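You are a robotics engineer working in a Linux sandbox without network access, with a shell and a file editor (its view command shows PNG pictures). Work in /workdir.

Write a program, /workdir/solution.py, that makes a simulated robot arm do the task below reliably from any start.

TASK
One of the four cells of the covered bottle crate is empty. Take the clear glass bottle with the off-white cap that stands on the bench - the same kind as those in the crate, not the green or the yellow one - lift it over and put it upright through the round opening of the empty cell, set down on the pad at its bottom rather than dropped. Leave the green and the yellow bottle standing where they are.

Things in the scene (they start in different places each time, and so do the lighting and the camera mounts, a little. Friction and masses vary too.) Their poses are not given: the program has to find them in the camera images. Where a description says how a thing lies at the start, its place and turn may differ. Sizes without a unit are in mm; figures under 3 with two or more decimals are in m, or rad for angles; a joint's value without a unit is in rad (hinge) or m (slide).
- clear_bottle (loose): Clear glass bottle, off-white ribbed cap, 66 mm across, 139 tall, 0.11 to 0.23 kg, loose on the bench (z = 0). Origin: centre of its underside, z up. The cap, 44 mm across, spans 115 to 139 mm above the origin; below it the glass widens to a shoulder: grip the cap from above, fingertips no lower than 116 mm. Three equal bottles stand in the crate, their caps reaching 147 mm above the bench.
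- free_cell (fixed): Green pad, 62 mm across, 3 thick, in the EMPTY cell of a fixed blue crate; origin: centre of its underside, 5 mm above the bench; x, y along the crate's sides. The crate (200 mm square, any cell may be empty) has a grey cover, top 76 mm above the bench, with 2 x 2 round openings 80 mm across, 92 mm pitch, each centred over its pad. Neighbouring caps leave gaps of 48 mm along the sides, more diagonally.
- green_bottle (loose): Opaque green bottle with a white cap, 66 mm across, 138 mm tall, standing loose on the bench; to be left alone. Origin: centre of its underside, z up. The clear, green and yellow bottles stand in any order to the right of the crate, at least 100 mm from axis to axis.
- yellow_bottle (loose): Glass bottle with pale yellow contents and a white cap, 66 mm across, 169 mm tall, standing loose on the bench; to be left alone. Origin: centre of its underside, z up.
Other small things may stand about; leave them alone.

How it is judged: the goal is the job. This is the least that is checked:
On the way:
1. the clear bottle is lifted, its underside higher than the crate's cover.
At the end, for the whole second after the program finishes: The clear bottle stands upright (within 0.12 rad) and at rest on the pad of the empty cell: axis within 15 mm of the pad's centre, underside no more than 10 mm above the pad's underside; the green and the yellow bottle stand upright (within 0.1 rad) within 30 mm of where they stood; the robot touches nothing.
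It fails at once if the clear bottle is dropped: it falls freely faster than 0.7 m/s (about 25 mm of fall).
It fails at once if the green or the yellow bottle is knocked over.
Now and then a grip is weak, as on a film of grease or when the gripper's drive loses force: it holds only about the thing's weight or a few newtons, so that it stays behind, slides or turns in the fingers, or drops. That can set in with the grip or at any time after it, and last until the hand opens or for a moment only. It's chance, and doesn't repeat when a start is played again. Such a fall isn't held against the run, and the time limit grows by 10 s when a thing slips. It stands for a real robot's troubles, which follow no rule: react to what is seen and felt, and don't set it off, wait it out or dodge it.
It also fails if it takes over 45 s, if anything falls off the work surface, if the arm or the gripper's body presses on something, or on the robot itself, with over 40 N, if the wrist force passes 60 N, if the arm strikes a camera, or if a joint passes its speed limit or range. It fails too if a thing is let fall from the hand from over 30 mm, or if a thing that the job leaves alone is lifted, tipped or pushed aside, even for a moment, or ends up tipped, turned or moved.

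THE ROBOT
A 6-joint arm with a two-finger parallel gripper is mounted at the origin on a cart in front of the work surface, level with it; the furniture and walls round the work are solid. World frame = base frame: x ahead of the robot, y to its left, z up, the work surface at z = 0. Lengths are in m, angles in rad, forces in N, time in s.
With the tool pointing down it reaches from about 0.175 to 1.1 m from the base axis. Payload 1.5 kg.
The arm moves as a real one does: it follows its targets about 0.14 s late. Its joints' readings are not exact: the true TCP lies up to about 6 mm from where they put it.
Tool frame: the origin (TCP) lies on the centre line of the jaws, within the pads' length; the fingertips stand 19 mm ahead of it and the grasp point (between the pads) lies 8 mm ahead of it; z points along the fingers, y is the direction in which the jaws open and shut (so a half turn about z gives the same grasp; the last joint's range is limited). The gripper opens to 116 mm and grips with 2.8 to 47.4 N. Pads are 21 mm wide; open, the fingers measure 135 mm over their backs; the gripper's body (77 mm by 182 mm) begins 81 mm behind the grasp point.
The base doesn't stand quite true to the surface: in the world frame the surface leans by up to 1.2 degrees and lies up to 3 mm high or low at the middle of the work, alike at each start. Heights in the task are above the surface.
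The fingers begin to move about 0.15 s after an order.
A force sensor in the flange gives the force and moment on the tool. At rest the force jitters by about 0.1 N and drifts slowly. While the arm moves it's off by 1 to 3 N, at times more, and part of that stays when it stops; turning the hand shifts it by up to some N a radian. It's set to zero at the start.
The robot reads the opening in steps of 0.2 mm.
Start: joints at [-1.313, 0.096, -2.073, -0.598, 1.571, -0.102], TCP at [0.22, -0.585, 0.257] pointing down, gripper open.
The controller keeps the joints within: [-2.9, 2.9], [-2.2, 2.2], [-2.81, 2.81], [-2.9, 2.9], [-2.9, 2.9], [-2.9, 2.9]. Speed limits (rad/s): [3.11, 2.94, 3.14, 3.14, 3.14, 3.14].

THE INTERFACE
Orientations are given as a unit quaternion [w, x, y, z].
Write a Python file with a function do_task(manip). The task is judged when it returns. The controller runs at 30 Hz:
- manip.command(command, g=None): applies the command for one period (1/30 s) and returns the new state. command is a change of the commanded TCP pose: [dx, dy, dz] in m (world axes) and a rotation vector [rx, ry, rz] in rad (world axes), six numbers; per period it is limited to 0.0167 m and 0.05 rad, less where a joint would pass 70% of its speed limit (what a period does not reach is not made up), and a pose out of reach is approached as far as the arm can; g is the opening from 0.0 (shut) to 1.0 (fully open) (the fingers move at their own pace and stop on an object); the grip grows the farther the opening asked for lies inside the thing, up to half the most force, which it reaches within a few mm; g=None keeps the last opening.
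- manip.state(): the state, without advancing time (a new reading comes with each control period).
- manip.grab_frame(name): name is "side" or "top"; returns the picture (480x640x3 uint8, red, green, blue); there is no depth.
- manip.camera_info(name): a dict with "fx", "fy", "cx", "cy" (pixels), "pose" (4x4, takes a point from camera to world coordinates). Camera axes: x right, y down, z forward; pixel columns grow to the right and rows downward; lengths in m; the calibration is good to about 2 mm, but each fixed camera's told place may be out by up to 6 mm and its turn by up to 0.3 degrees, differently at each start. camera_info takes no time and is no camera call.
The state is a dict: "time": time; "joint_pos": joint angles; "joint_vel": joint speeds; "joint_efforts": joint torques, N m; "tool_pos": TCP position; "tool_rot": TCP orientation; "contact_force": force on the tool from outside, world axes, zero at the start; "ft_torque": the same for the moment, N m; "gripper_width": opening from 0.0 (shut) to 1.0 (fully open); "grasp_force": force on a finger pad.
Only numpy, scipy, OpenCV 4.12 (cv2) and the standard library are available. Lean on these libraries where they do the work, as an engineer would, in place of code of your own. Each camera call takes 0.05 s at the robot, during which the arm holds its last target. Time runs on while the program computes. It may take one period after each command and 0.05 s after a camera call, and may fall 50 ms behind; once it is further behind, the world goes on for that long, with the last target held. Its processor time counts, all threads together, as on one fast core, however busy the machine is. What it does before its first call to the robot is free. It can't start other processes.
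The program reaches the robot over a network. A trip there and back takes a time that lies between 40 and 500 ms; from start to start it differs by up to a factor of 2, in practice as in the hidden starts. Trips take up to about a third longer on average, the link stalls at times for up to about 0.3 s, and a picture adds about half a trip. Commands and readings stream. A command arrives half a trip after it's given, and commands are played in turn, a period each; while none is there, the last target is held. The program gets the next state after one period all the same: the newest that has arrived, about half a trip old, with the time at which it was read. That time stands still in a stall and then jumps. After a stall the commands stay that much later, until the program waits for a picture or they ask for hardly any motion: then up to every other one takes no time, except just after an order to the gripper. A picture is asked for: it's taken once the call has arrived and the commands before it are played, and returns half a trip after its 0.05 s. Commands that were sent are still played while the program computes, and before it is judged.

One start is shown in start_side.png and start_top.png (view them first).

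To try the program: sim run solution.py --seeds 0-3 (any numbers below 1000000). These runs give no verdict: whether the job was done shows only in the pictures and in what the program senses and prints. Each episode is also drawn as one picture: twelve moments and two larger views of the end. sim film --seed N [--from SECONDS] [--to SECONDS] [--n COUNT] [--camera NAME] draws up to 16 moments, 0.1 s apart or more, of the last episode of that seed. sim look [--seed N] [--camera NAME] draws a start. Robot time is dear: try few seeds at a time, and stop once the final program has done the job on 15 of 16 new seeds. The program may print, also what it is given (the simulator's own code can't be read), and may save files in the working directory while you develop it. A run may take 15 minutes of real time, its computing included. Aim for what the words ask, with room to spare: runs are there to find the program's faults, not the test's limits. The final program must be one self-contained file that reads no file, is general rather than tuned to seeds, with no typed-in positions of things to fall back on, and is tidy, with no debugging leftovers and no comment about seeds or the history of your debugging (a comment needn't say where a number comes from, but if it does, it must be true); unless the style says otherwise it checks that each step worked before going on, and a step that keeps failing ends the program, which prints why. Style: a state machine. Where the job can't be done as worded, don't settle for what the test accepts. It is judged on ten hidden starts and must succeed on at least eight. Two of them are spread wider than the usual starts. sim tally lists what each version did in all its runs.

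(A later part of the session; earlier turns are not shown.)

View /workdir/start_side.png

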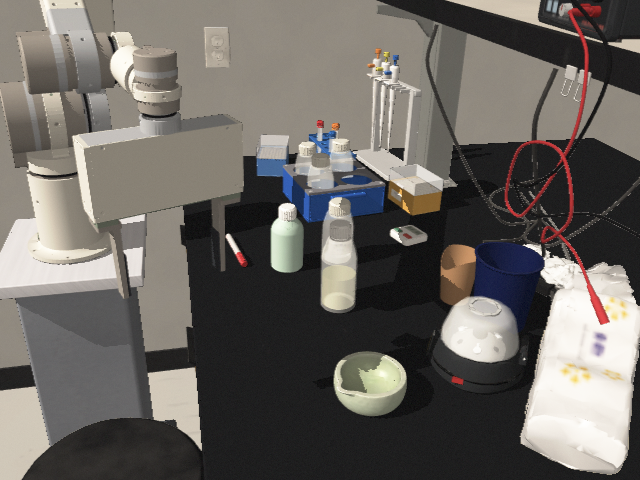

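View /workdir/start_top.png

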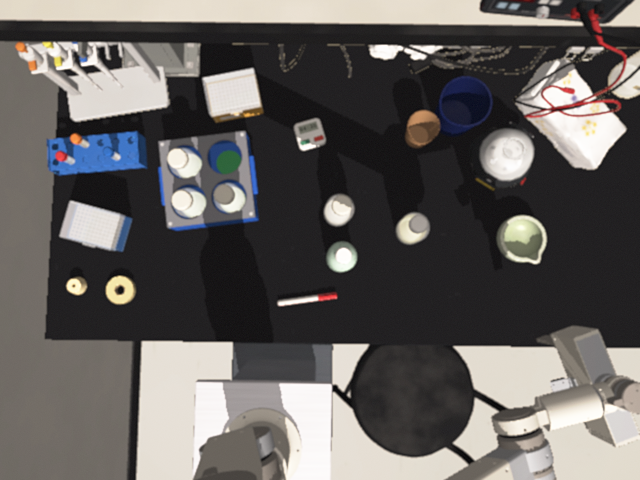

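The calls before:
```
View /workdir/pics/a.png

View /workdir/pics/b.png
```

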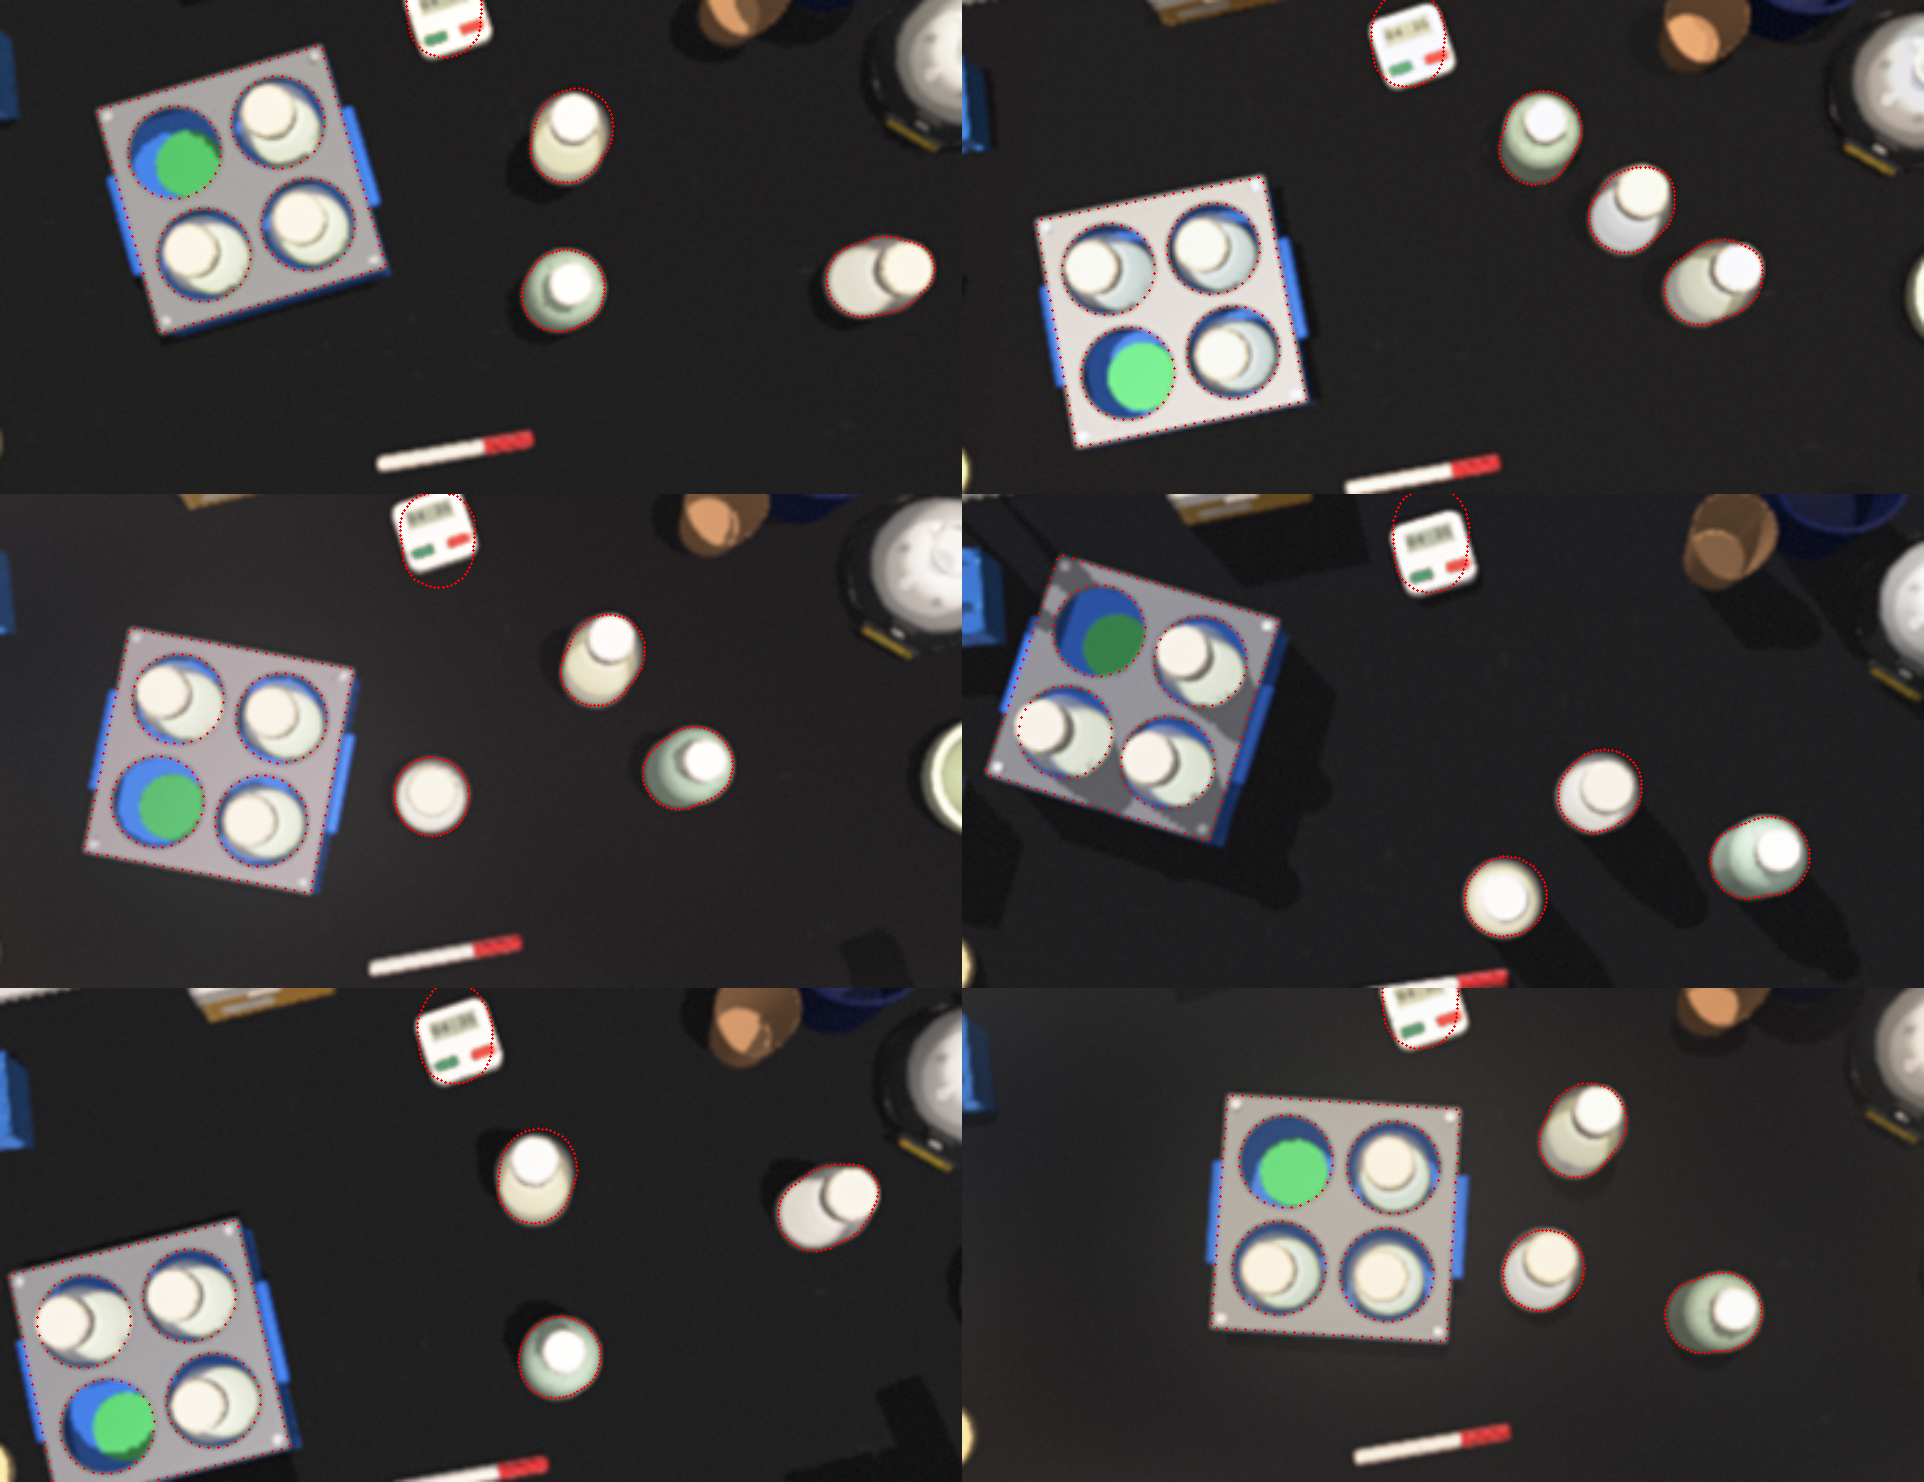

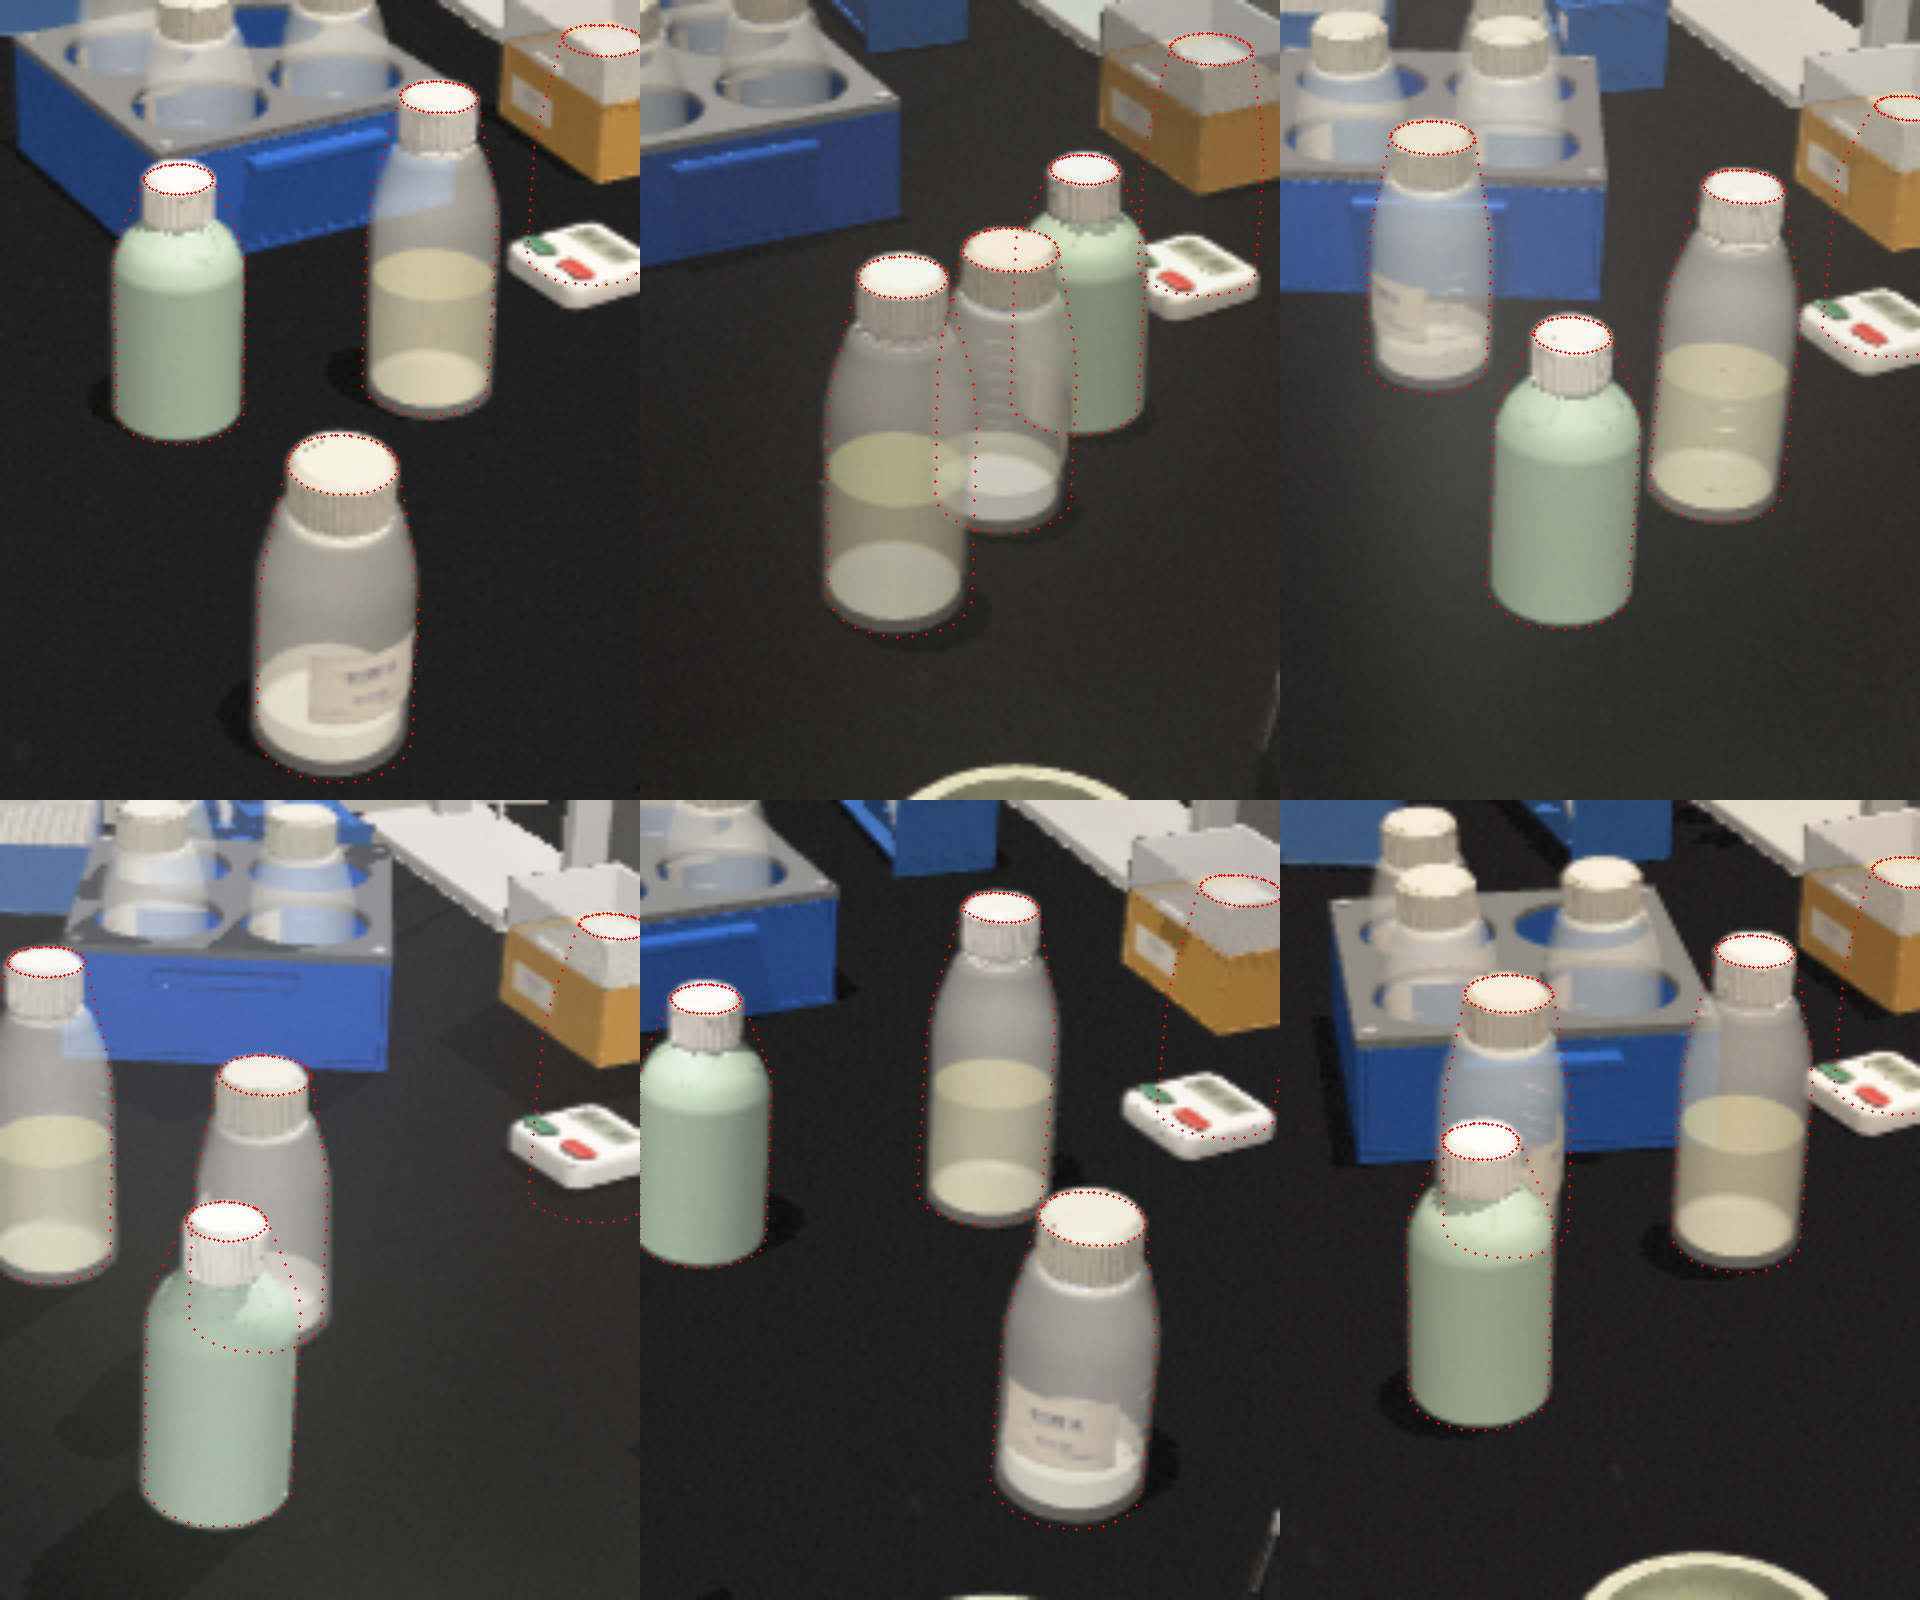

